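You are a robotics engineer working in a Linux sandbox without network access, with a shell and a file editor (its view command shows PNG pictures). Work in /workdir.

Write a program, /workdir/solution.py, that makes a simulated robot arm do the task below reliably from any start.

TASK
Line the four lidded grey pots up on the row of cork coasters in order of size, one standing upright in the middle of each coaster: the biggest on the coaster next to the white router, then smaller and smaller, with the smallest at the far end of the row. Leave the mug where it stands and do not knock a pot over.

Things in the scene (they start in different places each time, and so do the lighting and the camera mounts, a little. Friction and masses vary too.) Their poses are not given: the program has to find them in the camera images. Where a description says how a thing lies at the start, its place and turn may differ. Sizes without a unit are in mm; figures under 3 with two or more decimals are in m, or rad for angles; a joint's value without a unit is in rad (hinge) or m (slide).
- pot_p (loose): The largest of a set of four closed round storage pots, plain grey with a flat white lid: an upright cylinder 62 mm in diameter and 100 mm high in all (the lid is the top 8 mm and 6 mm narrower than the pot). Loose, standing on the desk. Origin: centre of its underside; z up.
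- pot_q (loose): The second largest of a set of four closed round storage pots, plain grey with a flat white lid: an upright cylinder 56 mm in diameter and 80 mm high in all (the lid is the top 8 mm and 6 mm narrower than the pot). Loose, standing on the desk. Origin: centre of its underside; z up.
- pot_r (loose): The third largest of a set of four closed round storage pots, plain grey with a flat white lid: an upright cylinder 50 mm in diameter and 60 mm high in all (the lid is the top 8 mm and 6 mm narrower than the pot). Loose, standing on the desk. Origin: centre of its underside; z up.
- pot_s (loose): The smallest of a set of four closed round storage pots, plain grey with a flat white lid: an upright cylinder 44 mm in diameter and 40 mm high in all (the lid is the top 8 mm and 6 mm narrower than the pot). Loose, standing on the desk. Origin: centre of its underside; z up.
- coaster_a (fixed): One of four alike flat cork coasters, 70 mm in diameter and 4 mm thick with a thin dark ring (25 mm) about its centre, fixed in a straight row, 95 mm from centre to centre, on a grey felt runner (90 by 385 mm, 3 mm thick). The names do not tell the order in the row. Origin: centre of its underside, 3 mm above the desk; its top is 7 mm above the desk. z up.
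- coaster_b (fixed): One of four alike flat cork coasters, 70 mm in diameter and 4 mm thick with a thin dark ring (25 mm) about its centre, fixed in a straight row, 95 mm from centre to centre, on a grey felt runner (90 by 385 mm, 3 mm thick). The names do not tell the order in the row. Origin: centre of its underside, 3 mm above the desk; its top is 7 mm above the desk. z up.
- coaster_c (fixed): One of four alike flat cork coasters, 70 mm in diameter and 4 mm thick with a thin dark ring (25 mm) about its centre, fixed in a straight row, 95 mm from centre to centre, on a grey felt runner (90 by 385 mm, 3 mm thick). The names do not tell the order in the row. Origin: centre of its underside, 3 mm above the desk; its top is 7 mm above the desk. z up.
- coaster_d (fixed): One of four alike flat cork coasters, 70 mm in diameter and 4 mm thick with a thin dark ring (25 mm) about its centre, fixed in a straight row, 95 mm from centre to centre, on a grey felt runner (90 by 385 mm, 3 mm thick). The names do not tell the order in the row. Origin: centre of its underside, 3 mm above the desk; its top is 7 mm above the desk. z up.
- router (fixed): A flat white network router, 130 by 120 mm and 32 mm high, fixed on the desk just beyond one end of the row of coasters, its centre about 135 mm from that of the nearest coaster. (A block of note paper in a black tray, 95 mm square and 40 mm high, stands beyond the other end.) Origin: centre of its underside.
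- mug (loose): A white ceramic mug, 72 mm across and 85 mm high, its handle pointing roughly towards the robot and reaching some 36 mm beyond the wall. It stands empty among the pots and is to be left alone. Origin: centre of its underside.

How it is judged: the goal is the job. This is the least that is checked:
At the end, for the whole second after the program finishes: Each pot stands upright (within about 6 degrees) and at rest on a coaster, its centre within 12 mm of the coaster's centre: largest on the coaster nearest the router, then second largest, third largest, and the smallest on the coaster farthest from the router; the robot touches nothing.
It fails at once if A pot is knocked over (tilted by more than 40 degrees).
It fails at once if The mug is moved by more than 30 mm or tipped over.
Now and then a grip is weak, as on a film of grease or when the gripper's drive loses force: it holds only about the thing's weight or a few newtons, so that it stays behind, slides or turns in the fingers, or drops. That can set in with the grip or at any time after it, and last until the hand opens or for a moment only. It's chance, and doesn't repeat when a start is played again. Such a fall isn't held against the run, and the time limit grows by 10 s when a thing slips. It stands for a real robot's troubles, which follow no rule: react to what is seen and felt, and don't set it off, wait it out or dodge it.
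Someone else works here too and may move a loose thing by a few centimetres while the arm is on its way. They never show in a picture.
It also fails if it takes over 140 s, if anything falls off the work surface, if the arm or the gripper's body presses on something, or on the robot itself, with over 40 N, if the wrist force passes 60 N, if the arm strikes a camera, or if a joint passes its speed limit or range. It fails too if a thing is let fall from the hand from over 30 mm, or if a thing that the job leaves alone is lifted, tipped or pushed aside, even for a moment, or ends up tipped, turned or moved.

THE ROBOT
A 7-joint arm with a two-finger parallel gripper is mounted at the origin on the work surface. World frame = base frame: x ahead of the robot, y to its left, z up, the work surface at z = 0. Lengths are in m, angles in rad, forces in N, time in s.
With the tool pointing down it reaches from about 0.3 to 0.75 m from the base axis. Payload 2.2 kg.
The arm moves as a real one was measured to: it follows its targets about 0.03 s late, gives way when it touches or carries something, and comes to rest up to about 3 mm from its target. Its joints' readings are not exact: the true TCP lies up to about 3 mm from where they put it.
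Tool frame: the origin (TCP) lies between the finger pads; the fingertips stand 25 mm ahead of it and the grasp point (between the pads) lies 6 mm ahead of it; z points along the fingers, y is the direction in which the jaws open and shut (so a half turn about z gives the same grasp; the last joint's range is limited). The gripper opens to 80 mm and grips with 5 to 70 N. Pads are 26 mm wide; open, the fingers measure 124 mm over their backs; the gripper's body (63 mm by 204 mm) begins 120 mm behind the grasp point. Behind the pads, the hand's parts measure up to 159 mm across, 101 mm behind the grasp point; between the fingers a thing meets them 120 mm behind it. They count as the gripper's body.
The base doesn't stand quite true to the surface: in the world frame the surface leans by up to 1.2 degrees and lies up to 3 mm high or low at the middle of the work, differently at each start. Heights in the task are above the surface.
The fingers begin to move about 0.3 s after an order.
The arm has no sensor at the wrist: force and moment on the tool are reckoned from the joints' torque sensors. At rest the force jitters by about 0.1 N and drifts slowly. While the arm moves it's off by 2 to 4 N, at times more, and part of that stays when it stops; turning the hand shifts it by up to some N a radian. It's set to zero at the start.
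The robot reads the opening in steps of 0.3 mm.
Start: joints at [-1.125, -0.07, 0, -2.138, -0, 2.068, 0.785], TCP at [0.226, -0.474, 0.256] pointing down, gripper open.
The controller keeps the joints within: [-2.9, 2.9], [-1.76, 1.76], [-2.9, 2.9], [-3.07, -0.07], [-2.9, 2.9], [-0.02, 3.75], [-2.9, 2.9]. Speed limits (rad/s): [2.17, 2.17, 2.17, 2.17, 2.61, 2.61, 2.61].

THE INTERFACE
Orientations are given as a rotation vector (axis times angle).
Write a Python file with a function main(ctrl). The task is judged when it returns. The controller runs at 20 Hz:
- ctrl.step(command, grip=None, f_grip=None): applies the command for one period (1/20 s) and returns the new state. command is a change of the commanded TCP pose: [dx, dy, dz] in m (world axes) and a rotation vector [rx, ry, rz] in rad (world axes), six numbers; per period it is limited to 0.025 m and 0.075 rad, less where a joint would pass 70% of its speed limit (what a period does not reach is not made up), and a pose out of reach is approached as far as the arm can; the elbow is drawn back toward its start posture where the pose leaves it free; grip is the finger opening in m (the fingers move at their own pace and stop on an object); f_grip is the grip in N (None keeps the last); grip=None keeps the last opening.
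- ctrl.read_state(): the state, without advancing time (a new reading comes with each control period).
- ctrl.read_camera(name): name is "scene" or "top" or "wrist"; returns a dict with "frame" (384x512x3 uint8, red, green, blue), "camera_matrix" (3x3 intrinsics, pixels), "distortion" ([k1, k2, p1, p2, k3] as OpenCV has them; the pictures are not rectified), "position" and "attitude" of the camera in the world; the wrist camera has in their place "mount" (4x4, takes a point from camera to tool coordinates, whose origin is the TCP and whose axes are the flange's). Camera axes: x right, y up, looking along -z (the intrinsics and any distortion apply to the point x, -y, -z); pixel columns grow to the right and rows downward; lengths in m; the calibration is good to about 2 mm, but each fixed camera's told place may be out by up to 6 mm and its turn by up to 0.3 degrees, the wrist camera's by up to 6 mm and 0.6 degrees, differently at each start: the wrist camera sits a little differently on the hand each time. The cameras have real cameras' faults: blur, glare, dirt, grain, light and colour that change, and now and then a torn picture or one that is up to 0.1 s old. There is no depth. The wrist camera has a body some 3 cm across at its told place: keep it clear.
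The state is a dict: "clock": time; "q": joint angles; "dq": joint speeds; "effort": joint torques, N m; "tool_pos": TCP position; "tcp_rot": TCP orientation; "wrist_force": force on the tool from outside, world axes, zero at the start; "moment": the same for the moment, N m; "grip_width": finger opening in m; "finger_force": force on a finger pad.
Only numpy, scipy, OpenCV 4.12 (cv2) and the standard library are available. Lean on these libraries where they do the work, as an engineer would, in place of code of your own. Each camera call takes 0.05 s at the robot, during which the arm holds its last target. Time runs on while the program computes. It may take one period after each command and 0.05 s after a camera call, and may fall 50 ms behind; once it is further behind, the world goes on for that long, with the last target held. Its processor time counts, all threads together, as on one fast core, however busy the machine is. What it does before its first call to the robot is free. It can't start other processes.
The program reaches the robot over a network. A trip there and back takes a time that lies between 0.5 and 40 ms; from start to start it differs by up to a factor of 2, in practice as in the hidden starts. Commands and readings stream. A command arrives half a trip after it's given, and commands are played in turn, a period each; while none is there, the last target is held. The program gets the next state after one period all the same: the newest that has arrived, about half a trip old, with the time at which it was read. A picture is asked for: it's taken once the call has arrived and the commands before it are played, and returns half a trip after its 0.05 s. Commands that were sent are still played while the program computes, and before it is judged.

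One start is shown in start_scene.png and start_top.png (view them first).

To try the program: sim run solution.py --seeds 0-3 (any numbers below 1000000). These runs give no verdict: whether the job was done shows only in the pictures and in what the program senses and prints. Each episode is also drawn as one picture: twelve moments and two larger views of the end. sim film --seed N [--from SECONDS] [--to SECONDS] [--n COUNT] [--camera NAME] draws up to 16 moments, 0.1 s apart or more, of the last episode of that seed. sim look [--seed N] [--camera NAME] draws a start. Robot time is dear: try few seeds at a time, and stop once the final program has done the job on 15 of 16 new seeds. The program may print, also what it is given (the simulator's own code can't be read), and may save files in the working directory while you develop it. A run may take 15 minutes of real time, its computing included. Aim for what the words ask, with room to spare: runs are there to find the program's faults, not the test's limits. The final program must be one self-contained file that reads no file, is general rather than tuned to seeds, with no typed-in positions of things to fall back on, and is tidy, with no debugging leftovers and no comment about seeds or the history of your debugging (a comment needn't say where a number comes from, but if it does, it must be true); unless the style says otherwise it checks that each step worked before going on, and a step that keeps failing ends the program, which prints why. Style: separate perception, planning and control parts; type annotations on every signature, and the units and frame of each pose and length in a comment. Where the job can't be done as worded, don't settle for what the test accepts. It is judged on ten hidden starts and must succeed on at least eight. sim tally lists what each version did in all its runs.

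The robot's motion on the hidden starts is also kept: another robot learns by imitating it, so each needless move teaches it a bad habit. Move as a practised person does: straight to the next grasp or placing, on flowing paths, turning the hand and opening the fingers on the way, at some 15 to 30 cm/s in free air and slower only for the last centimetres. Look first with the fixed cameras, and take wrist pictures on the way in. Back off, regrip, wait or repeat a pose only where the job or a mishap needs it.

View /workdir/start_scene.png

View /workdir/start_top.png

```bash
cd /workdir; ls -la; sim --help; sim run --help; sim film --help; sim look --help; nproc; python3 -c "import cv2,scipy,numpy;print(cv2.__version__,scipy.__version__,numpy.__version__)"
```

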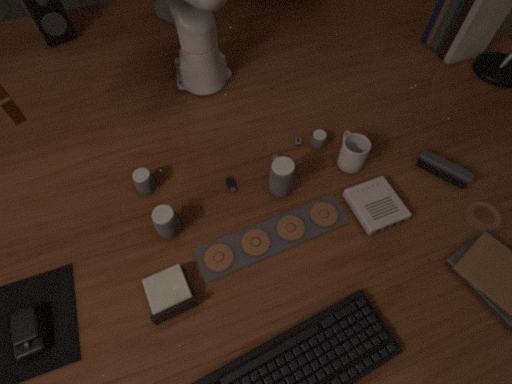

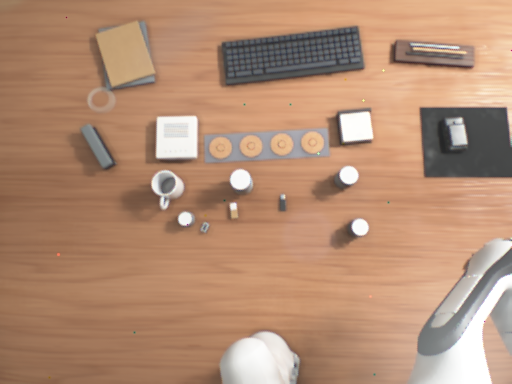

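```text
total 504
drwxr-xr-x  3 agent agent   4096 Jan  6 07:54 .
drwxr-xr-x 23 root  root    4096 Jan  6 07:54 ..
drwxr-xr-x  2 agent agent   4096 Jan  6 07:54 pics
-rw-r--r--  1 agent agent 304729 Jan  1  1970 start_scene.png
-rw-r--r--  1 agent agent 196332 Jan  1  1970 start_top.png
usage: sim [-h] {run,look,film,tally} ...

positional arguments:
  {run,look,film,tally}

options:
  -h, --help            show this help message and exit
usage: sim run [-h] [--seeds SEEDS] [--film] program

positional arguments:
  program

options:
  -h, --help     show this help message and exit
  --seeds SEEDS
  --film
usage: sim film [-h] [--seed SEED] [--from START] [--to STOP] [--n N]
                [--camera CAMERA]

options:
  -h, --help       show this help message and exit
  --seed SEED
  --from START
  --to STOP
  --n N
  --camera CAMERA
usage: sim look [-h] [--seed SEED] [--camera CAMERA]

options:
  -h, --help       show this help message and exit
  --seed SEED
  --camera CAMERA
4
4.12.0 1.16.1 2.3.5
```

```bash
cd /workdir; mkdir -p data; cat > probe.py <<'E'
import numpy as np, pickle, time, os
def main(ctrl):
    s=ctrl.read_state(); print(s)
    out={'state':s}
    for n in ['top','scene','wrist']:
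        out[n]=[ctrl.read_camera(n) for _ in range(3)]
        print(n,{k:v for k,v in out[n][0].items() if k!='frame'}, ctrl.read_state()['clock'])
    i=len(os.listdir('data'))
    pickle.dump(out,open('data/p%d_%d.pkl'%(i,os.getpid()),'wb'))
E
time sim run probe.py --seeds 0; ls -la data pics; sim look --seed 1 --camera top; sim tally
```

```text
seed 0: ran (1.81 s)
  peaks (forces smoothed over 0.04 s; joint_speed as a share of its limit): {'wrist_N': 0.04, 'joint_speed': 0.0}
  printed:
    {'clock': 0.0, 'q': array([-1.12500127e+00, -7.02123712e-02,  2.43938175e-06, -2.14006405e+00,
            2.33950533e-05,  2.06803553e+00,  7.85002642e-01]), 'dq': array([-3.92402278e-03, -1.56764561e-03, -3.28600565e-03, -3.00224839e-05,
            1.46456999e-03,  5.55462015e-03,  6.68962826e-04]), 'effort': array([ -0.16489825, -28.15104924,  -0.17505844,  23.6899221 ,
             0.54902451,   2.72114442,   0.12873144]), 'tool_pos': array([ 0.22605168, -0.47301644,  0.25520674]), 'tcp_rot': array([-2.65670491e+00,  1.67491036e+00,  2.39543116e-03]), 'wrist_force': array([0., 0., 0.]), 'moment': array([-0.00379264, -0.00245322, -0.00570473]), 'finger_force': 0.0, 'grip_width': 0.080592}
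    top {'camera_matrix': array([[381.6 ,   0.  , 261.5 ],
           [  0.  , 381.6 , 171.02],
           [  0.  ,   0.  ,   1.  ]]), 'distortion': array([ 0.16, -0.22,  0.  ,  0.  ,  0.  ]), 'position': array([ 0.29188582, -0.02457452,  1.16015718]), 'attitude': array([ 0.16003513, -0.14645073, -1.57353362])} 0.1667
    scene {'camera_matrix': array([[343.84,   0.  , 256.3 ],
           [  0.  , 343.68, 191.82],
           [  0.  ,   0.  ,   1.  ]]), 'distortion': array([-0.028 ,  0.0185,  0.    ,  0.    ,  0.    ]), 'position': array([ 0.92145884, -0.17270513,  0.80396347]), 'attitude': array([0.47501407, 0.31003909, 1.18018622])} 0.3333
    wrist {'camera_matrix': array([[215.808,   0.   , 257.74 ],
           [  0.   , 230.848, 173.58 ],
           [  0.   ,   0.   ,   1.   ]]), 'distortion': array([0., 0., 0., 0., 0.]), 'mount': array([[-7.44069011e-04,  9.67050699e-01,  2.54582781e-01,
             7.57714414e-02],
           [ 9.99998462e-01,  1.12393276e-03, -1.34664289e-03,
             1.00170338e-02],
           [-1.58840588e-03,  2.54581387e-01, -9.67050047e-01,
            -1.60936121e-01],
           [ 0.00000000e+00,  0.00000000e+00,  0.00000000e+00,
             1.00000000e+00]])} 0.5083
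1 run
data:
total 5200
drwxr-xr-x 2 agent agent    4096 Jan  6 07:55 .
drwxr-xr-x 4 agent agent    4096 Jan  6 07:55 ..
-rw-r--r-- 1 agent agent 5312526 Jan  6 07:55 p0_865.pkl

pics:
total 8
drwxr-xr-x 2 agent agent 4096 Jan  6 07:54 .
drwxr-xr-x 4 agent agent 4096 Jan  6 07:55 ..
picture: /workdir/pics/look_1.png
version 1, probe.py: 1 runs, on seeds 0; peak wrist force 0 N, highest fall 0 mm, largest shift of a thing to be left alone 0 mm
The program as it stands hasn't run.

real	0m4.345s
user	0m0.030s
sys	0m0.000s
```

```bash
cd /workdir; for s in 1 2 3 4 5 6 7 8; do for c in top scene; do sim look --seed $s --camera $c >/dev/null; cp pics/look_$s.png data/look_${c}_$s.png; done; done; python3 -c "
import cv2,numpy as np
for c in ['top','scene']:
    im=[cv2.imread(f'data/look_{c}_{s}.png') for s in range(1,9)]
    print(im[0].shape)
    cv2.imwrite(f'data/m_{c}.png',np.vstack([np.hstack(im[i:i+3]+[im[0]*0]*(3-len(im[i:i+3]))) for i in (0,3,6)]))
"
```

View /workdir/data/m_top.png

View /workdir/data/m_scene.png

```text
(384, 512, 3)
(384, 512, 3)
```

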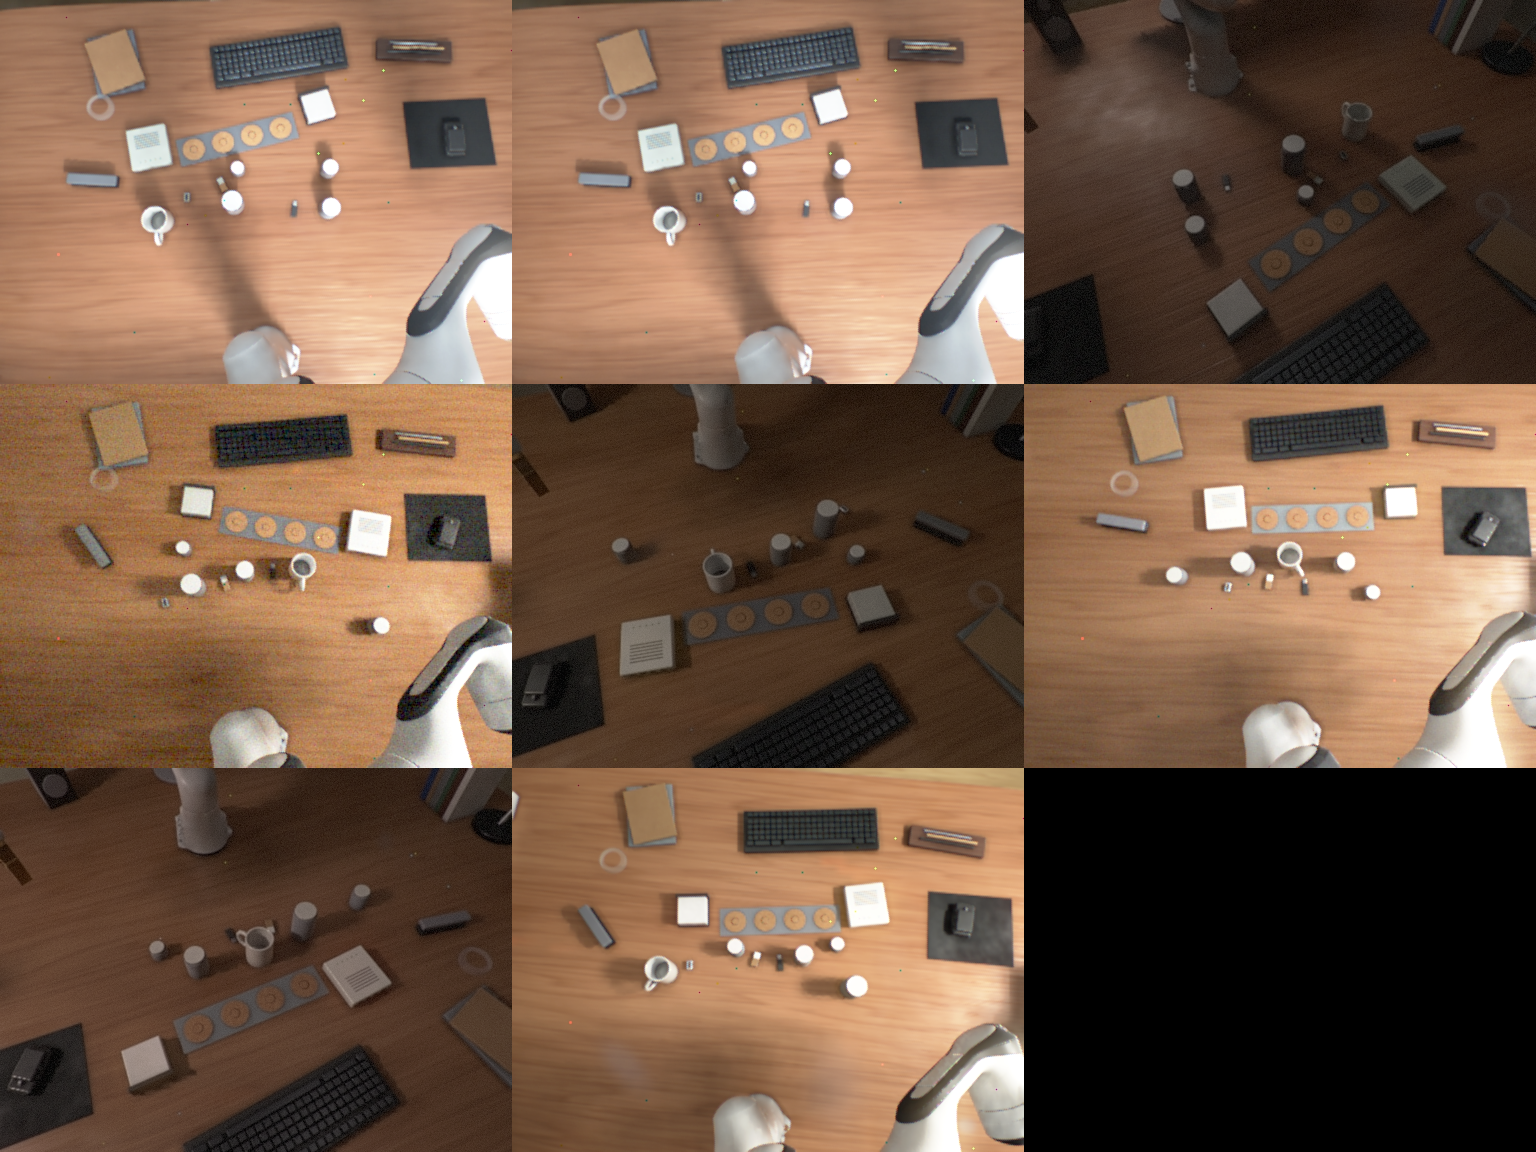

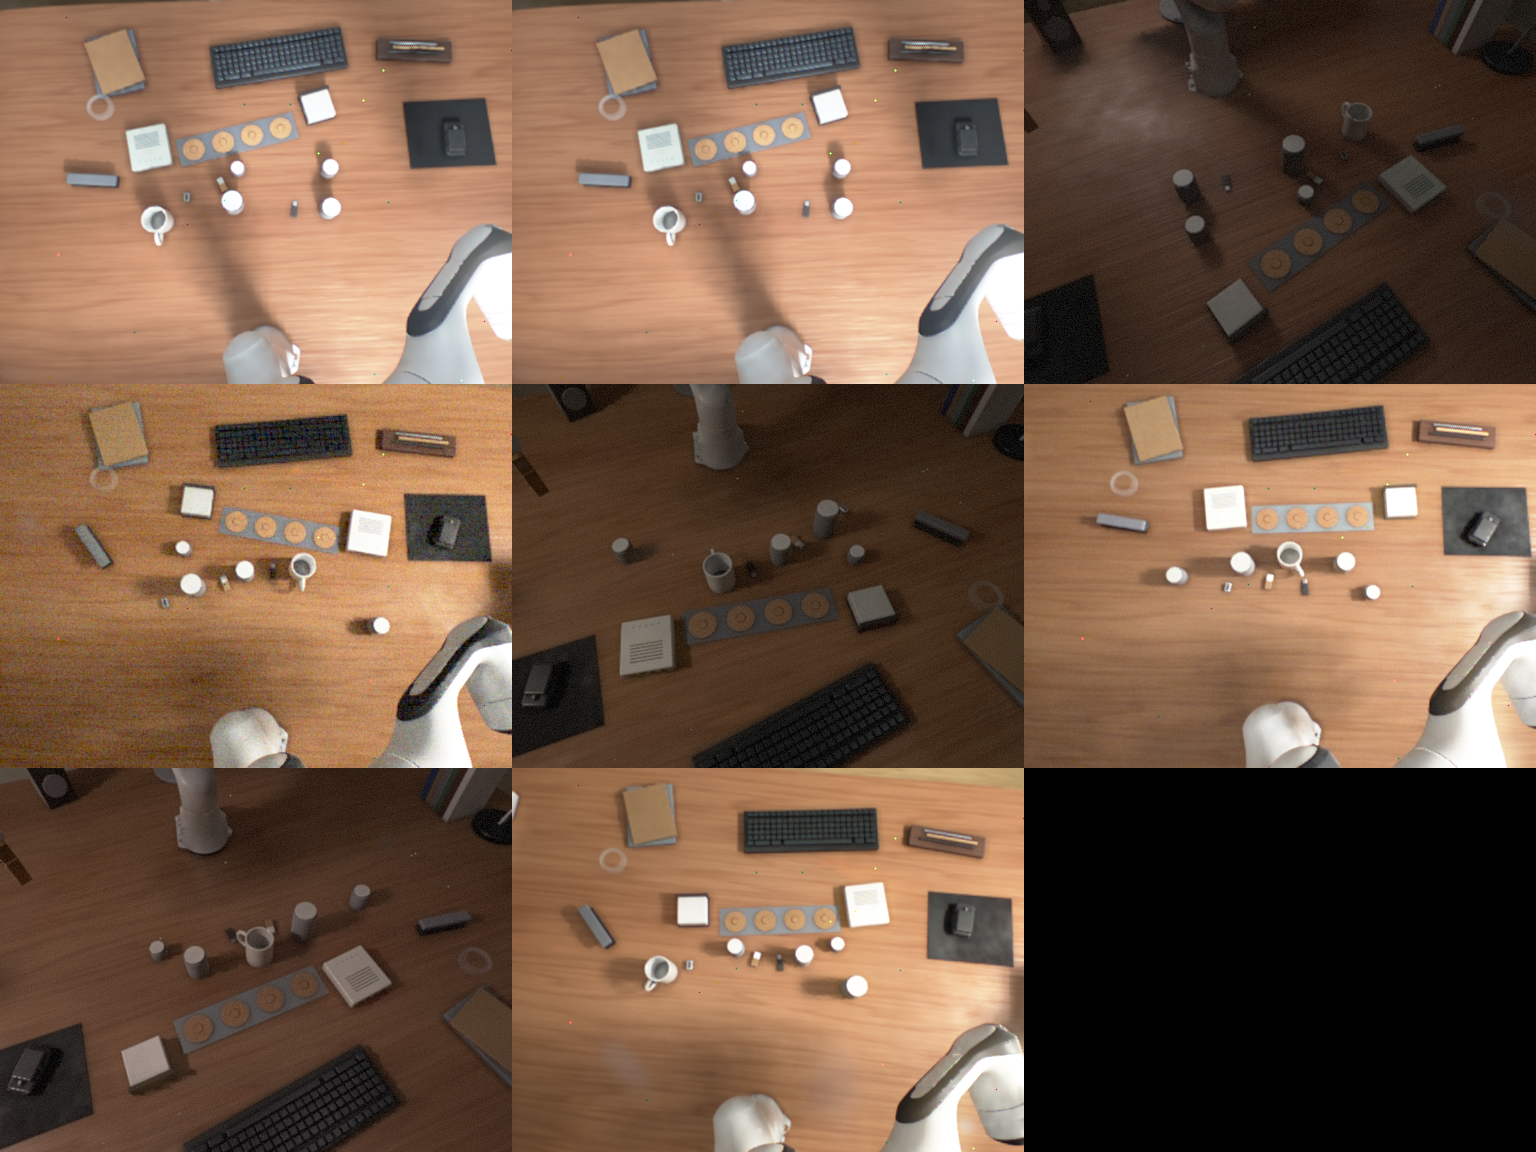

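```bash
cd /workdir; rm data/look_*; ls pics; python3 -c "
import cv2,numpy as np
for k,c in enumerate(['top','scene']):
    im=[cv2.imread(f'pics/look_{2*s+k}.png') for s in range(1,9)]
    if c=='scene': im=[cv2.convertScaleAbs(i,alpha=2) for i in im]
    cv2.imwrite(f'data/m_{c}.png',np.vstack([np.hstack(im[i:i+3]+[im[0]*0]*(3-len(im[i:i+3]))) for i in (0,3,6)]))
import pickle
d=pickle.load(open('data/p0_865.pkl','rb'))
cv2.imwrite('data/w.png',np.vstack([np.hstack([d[n][i]['frame'][...,::-1] for i in range(3)]) for n in ['top','scene','wrist']]))
"
```

View /workdir/data/m_top.png

View /workdir/data/m_scene.png

View /workdir/data/w.png

```text
look_1.png
look_10.png
look_11.png
look_12.png
look_13.png
look_14.png
look_15.png
look_16.png
look_17.png
look_2.png
look_3.png
look_4.png
look_5.png
look_6.png
look_7.png
look_8.png
look_9.png
```

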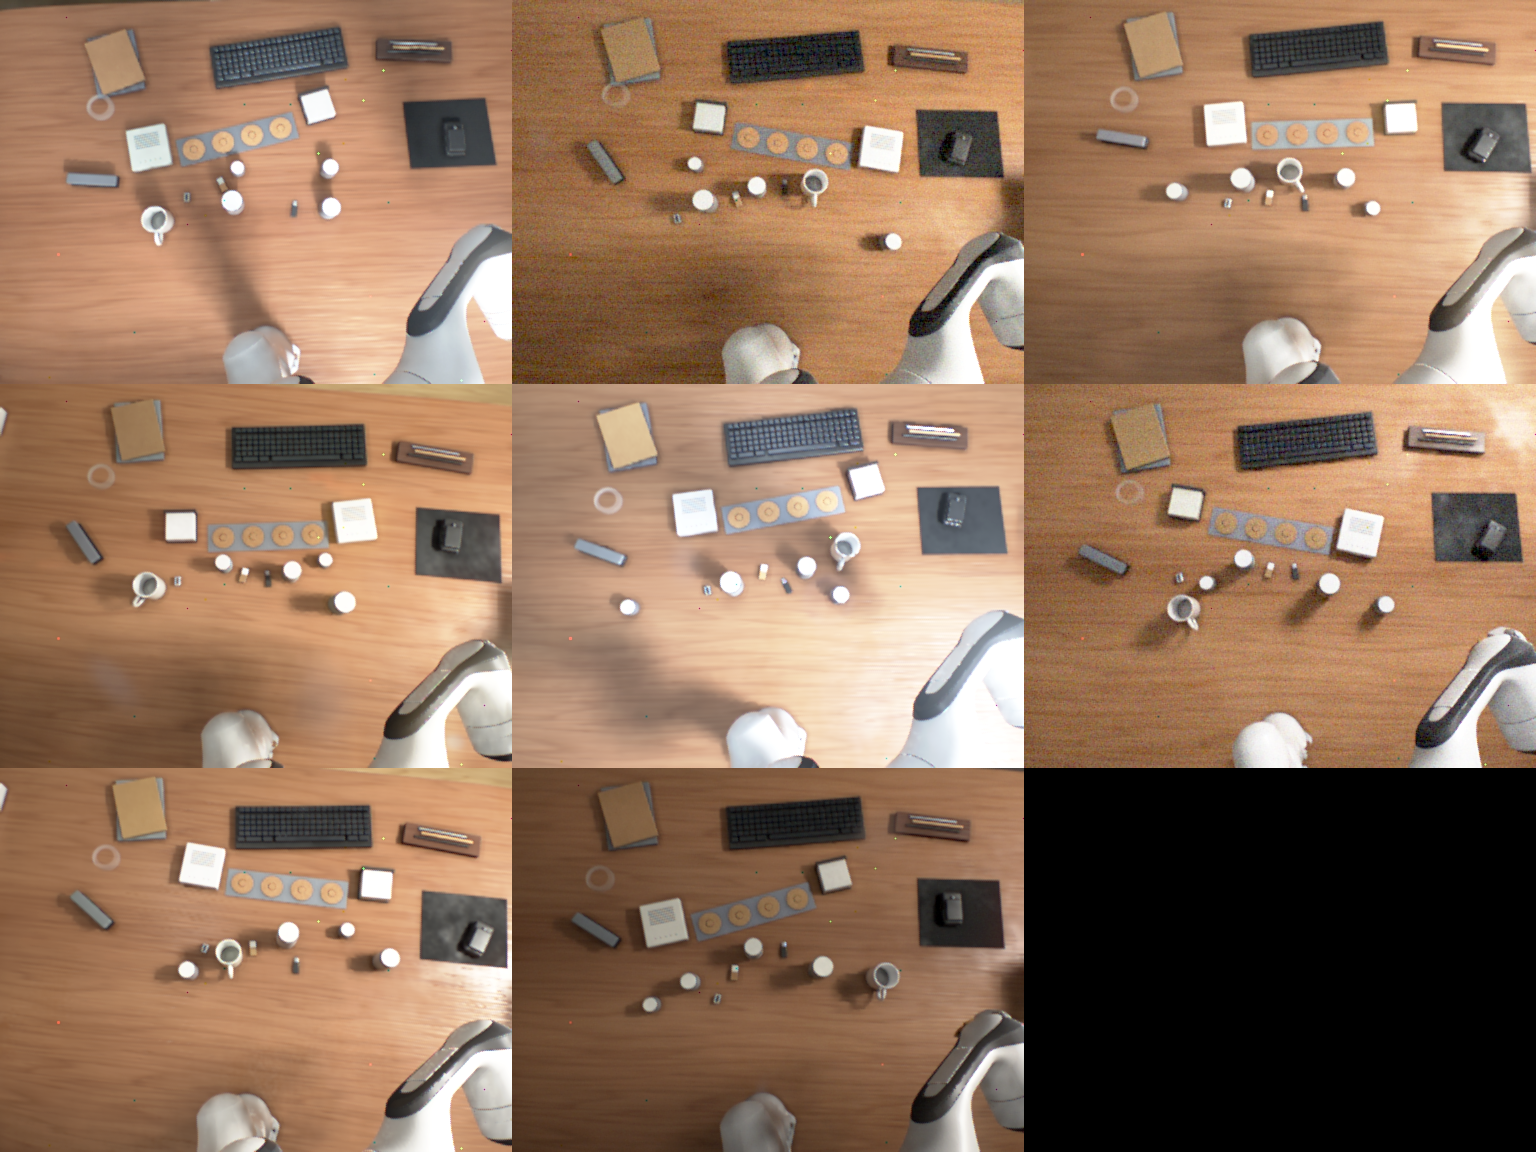

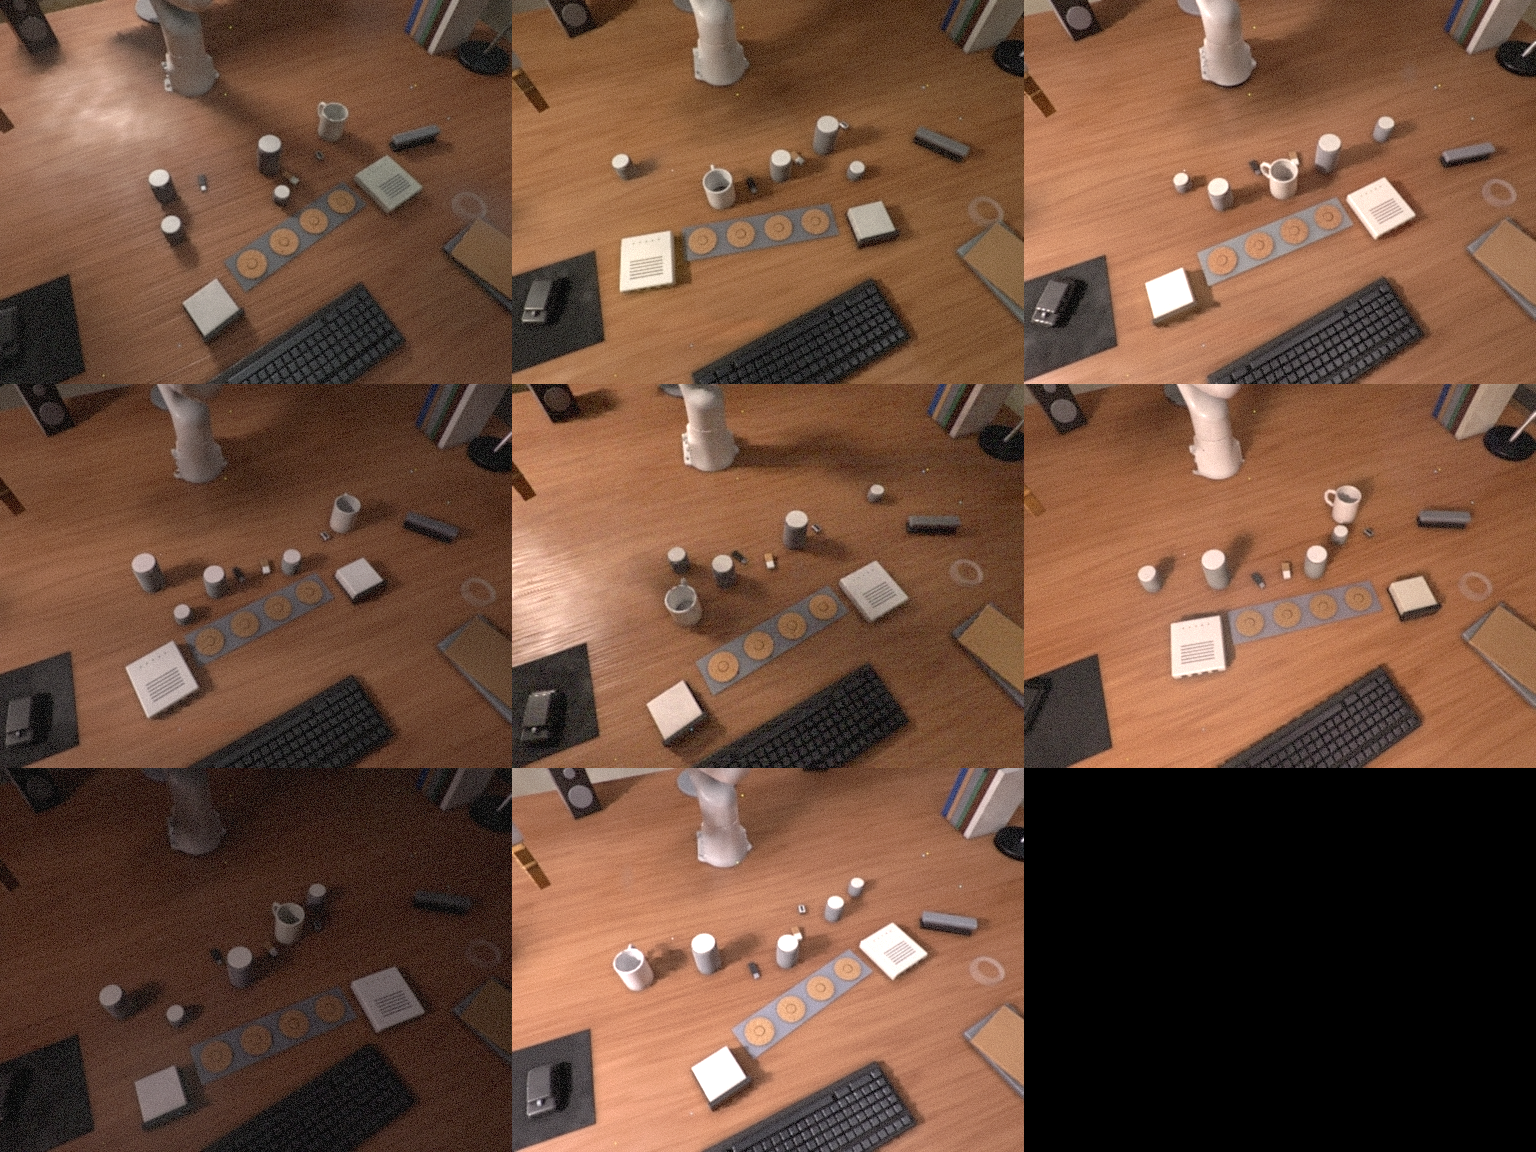

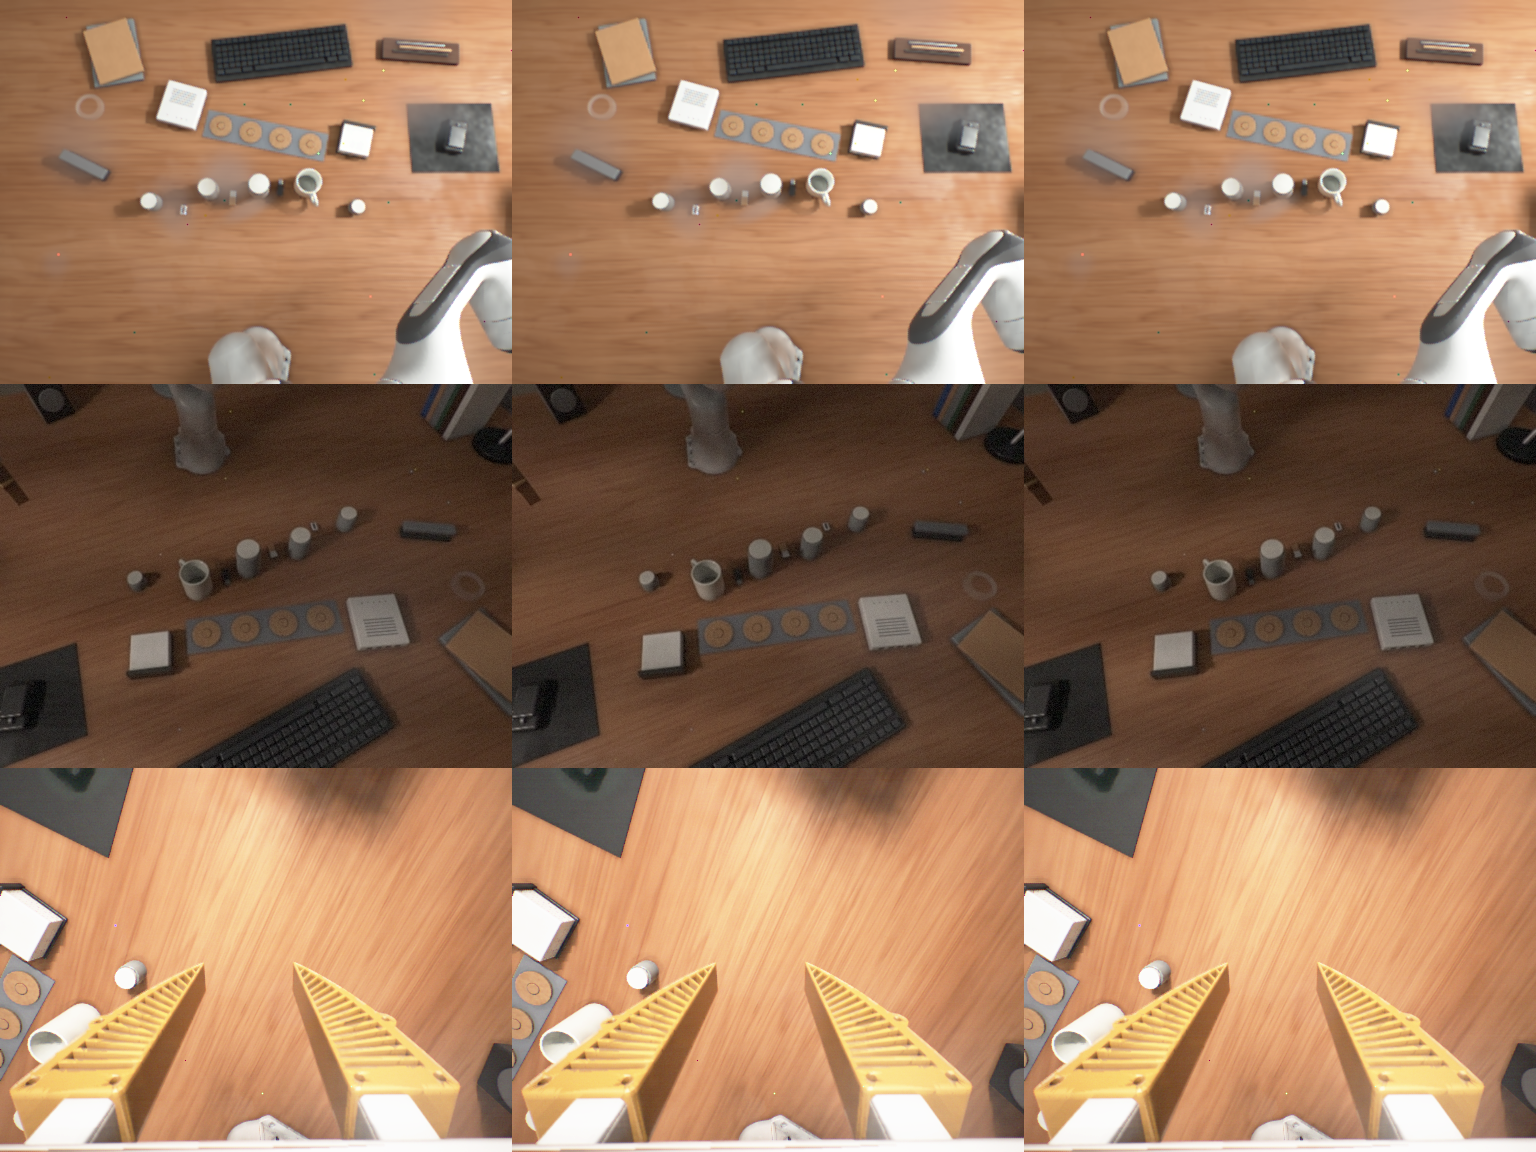

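```bash
cd /workdir; cat > probe.py <<'E'
import numpy as np, pickle, time, os
def main(ctrl):
    out={'state':ctrl.read_state()}
    for n,k in [('top',3),('scene',3),('wrist',1)]:
        out[n]=[ctrl.read_camera(n) for _ in range(k)]
    name='data/p_%05d.pkl'%int(abs(out['top'][0]['position'][0])*1e5)
    print(name, ctrl.read_state()['clock'], out['wrist'][0]['mount'][:3,3], out['wrist'][0]['camera_matrix'][[0,1,0,1],[0,1,2,2]])
    pickle.dump(out,open(name,'wb'))
E
sim run probe.py --seeds 1-8 | grep -v peaks; ls data
```

```text
seed 1: ran (1.67 s)
  printed:
    data/p_29353.pkl 0.375 [ 0.07577105  0.01002087 -0.16093686] [215.808 230.848 257.74  173.58 ]
seed 2: ran (1.68 s)
  printed:
    data/p_28124.pkl 0.3833 [ 0.07577199  0.01002513 -0.1609376 ] [215.808 230.848 257.74  173.58 ]
seed 3: ran (1.68 s)
  printed:
    data/p_27498.pkl 0.3833 [ 0.0757706   0.01001933 -0.16093659] [215.808 230.848 257.74  173.58 ]
seed 4: ran (1.67 s)
  printed:
    data/p_28896.pkl 0.375 [ 0.0757711   0.01002113 -0.16093691] [215.808 230.848 257.74  173.58 ]
seed 5: ran (1.68 s)
  printed:
    data/p_28436.pkl 0.3833 [ 0.07577202  0.01002264 -0.16093715] [215.808 230.848 257.74  173.58 ]
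seed 6: ran (1.69 s)
  printed:
    data/p_32784.pkl 0.3917 [ 0.07577063  0.01002027 -0.16093676] [215.808 230.848 257.74  173.58 ]
seed 7: ran (1.69 s)
  printed:
    data/p_25988.pkl 0.3917 [ 0.07576918  0.01002371 -0.16093745] [215.808 230.848 257.74  173.58 ]
seed 8: ran (1.67 s)
  printed:
    data/p_31411.pkl 0.375 [ 0.07577069  0.01002545 -0.16093771] [215.808 230.848 257.74  173.58 ]
8 run
m_scene.png
m_top.png
p0_865.pkl
p_25988.pkl
p_27498.pkl
p_28124.pkl
p_28436.pkl
p_28896.pkl
p_29353.pkl
p_31411.pkl
p_32784.pkl
w.png
```

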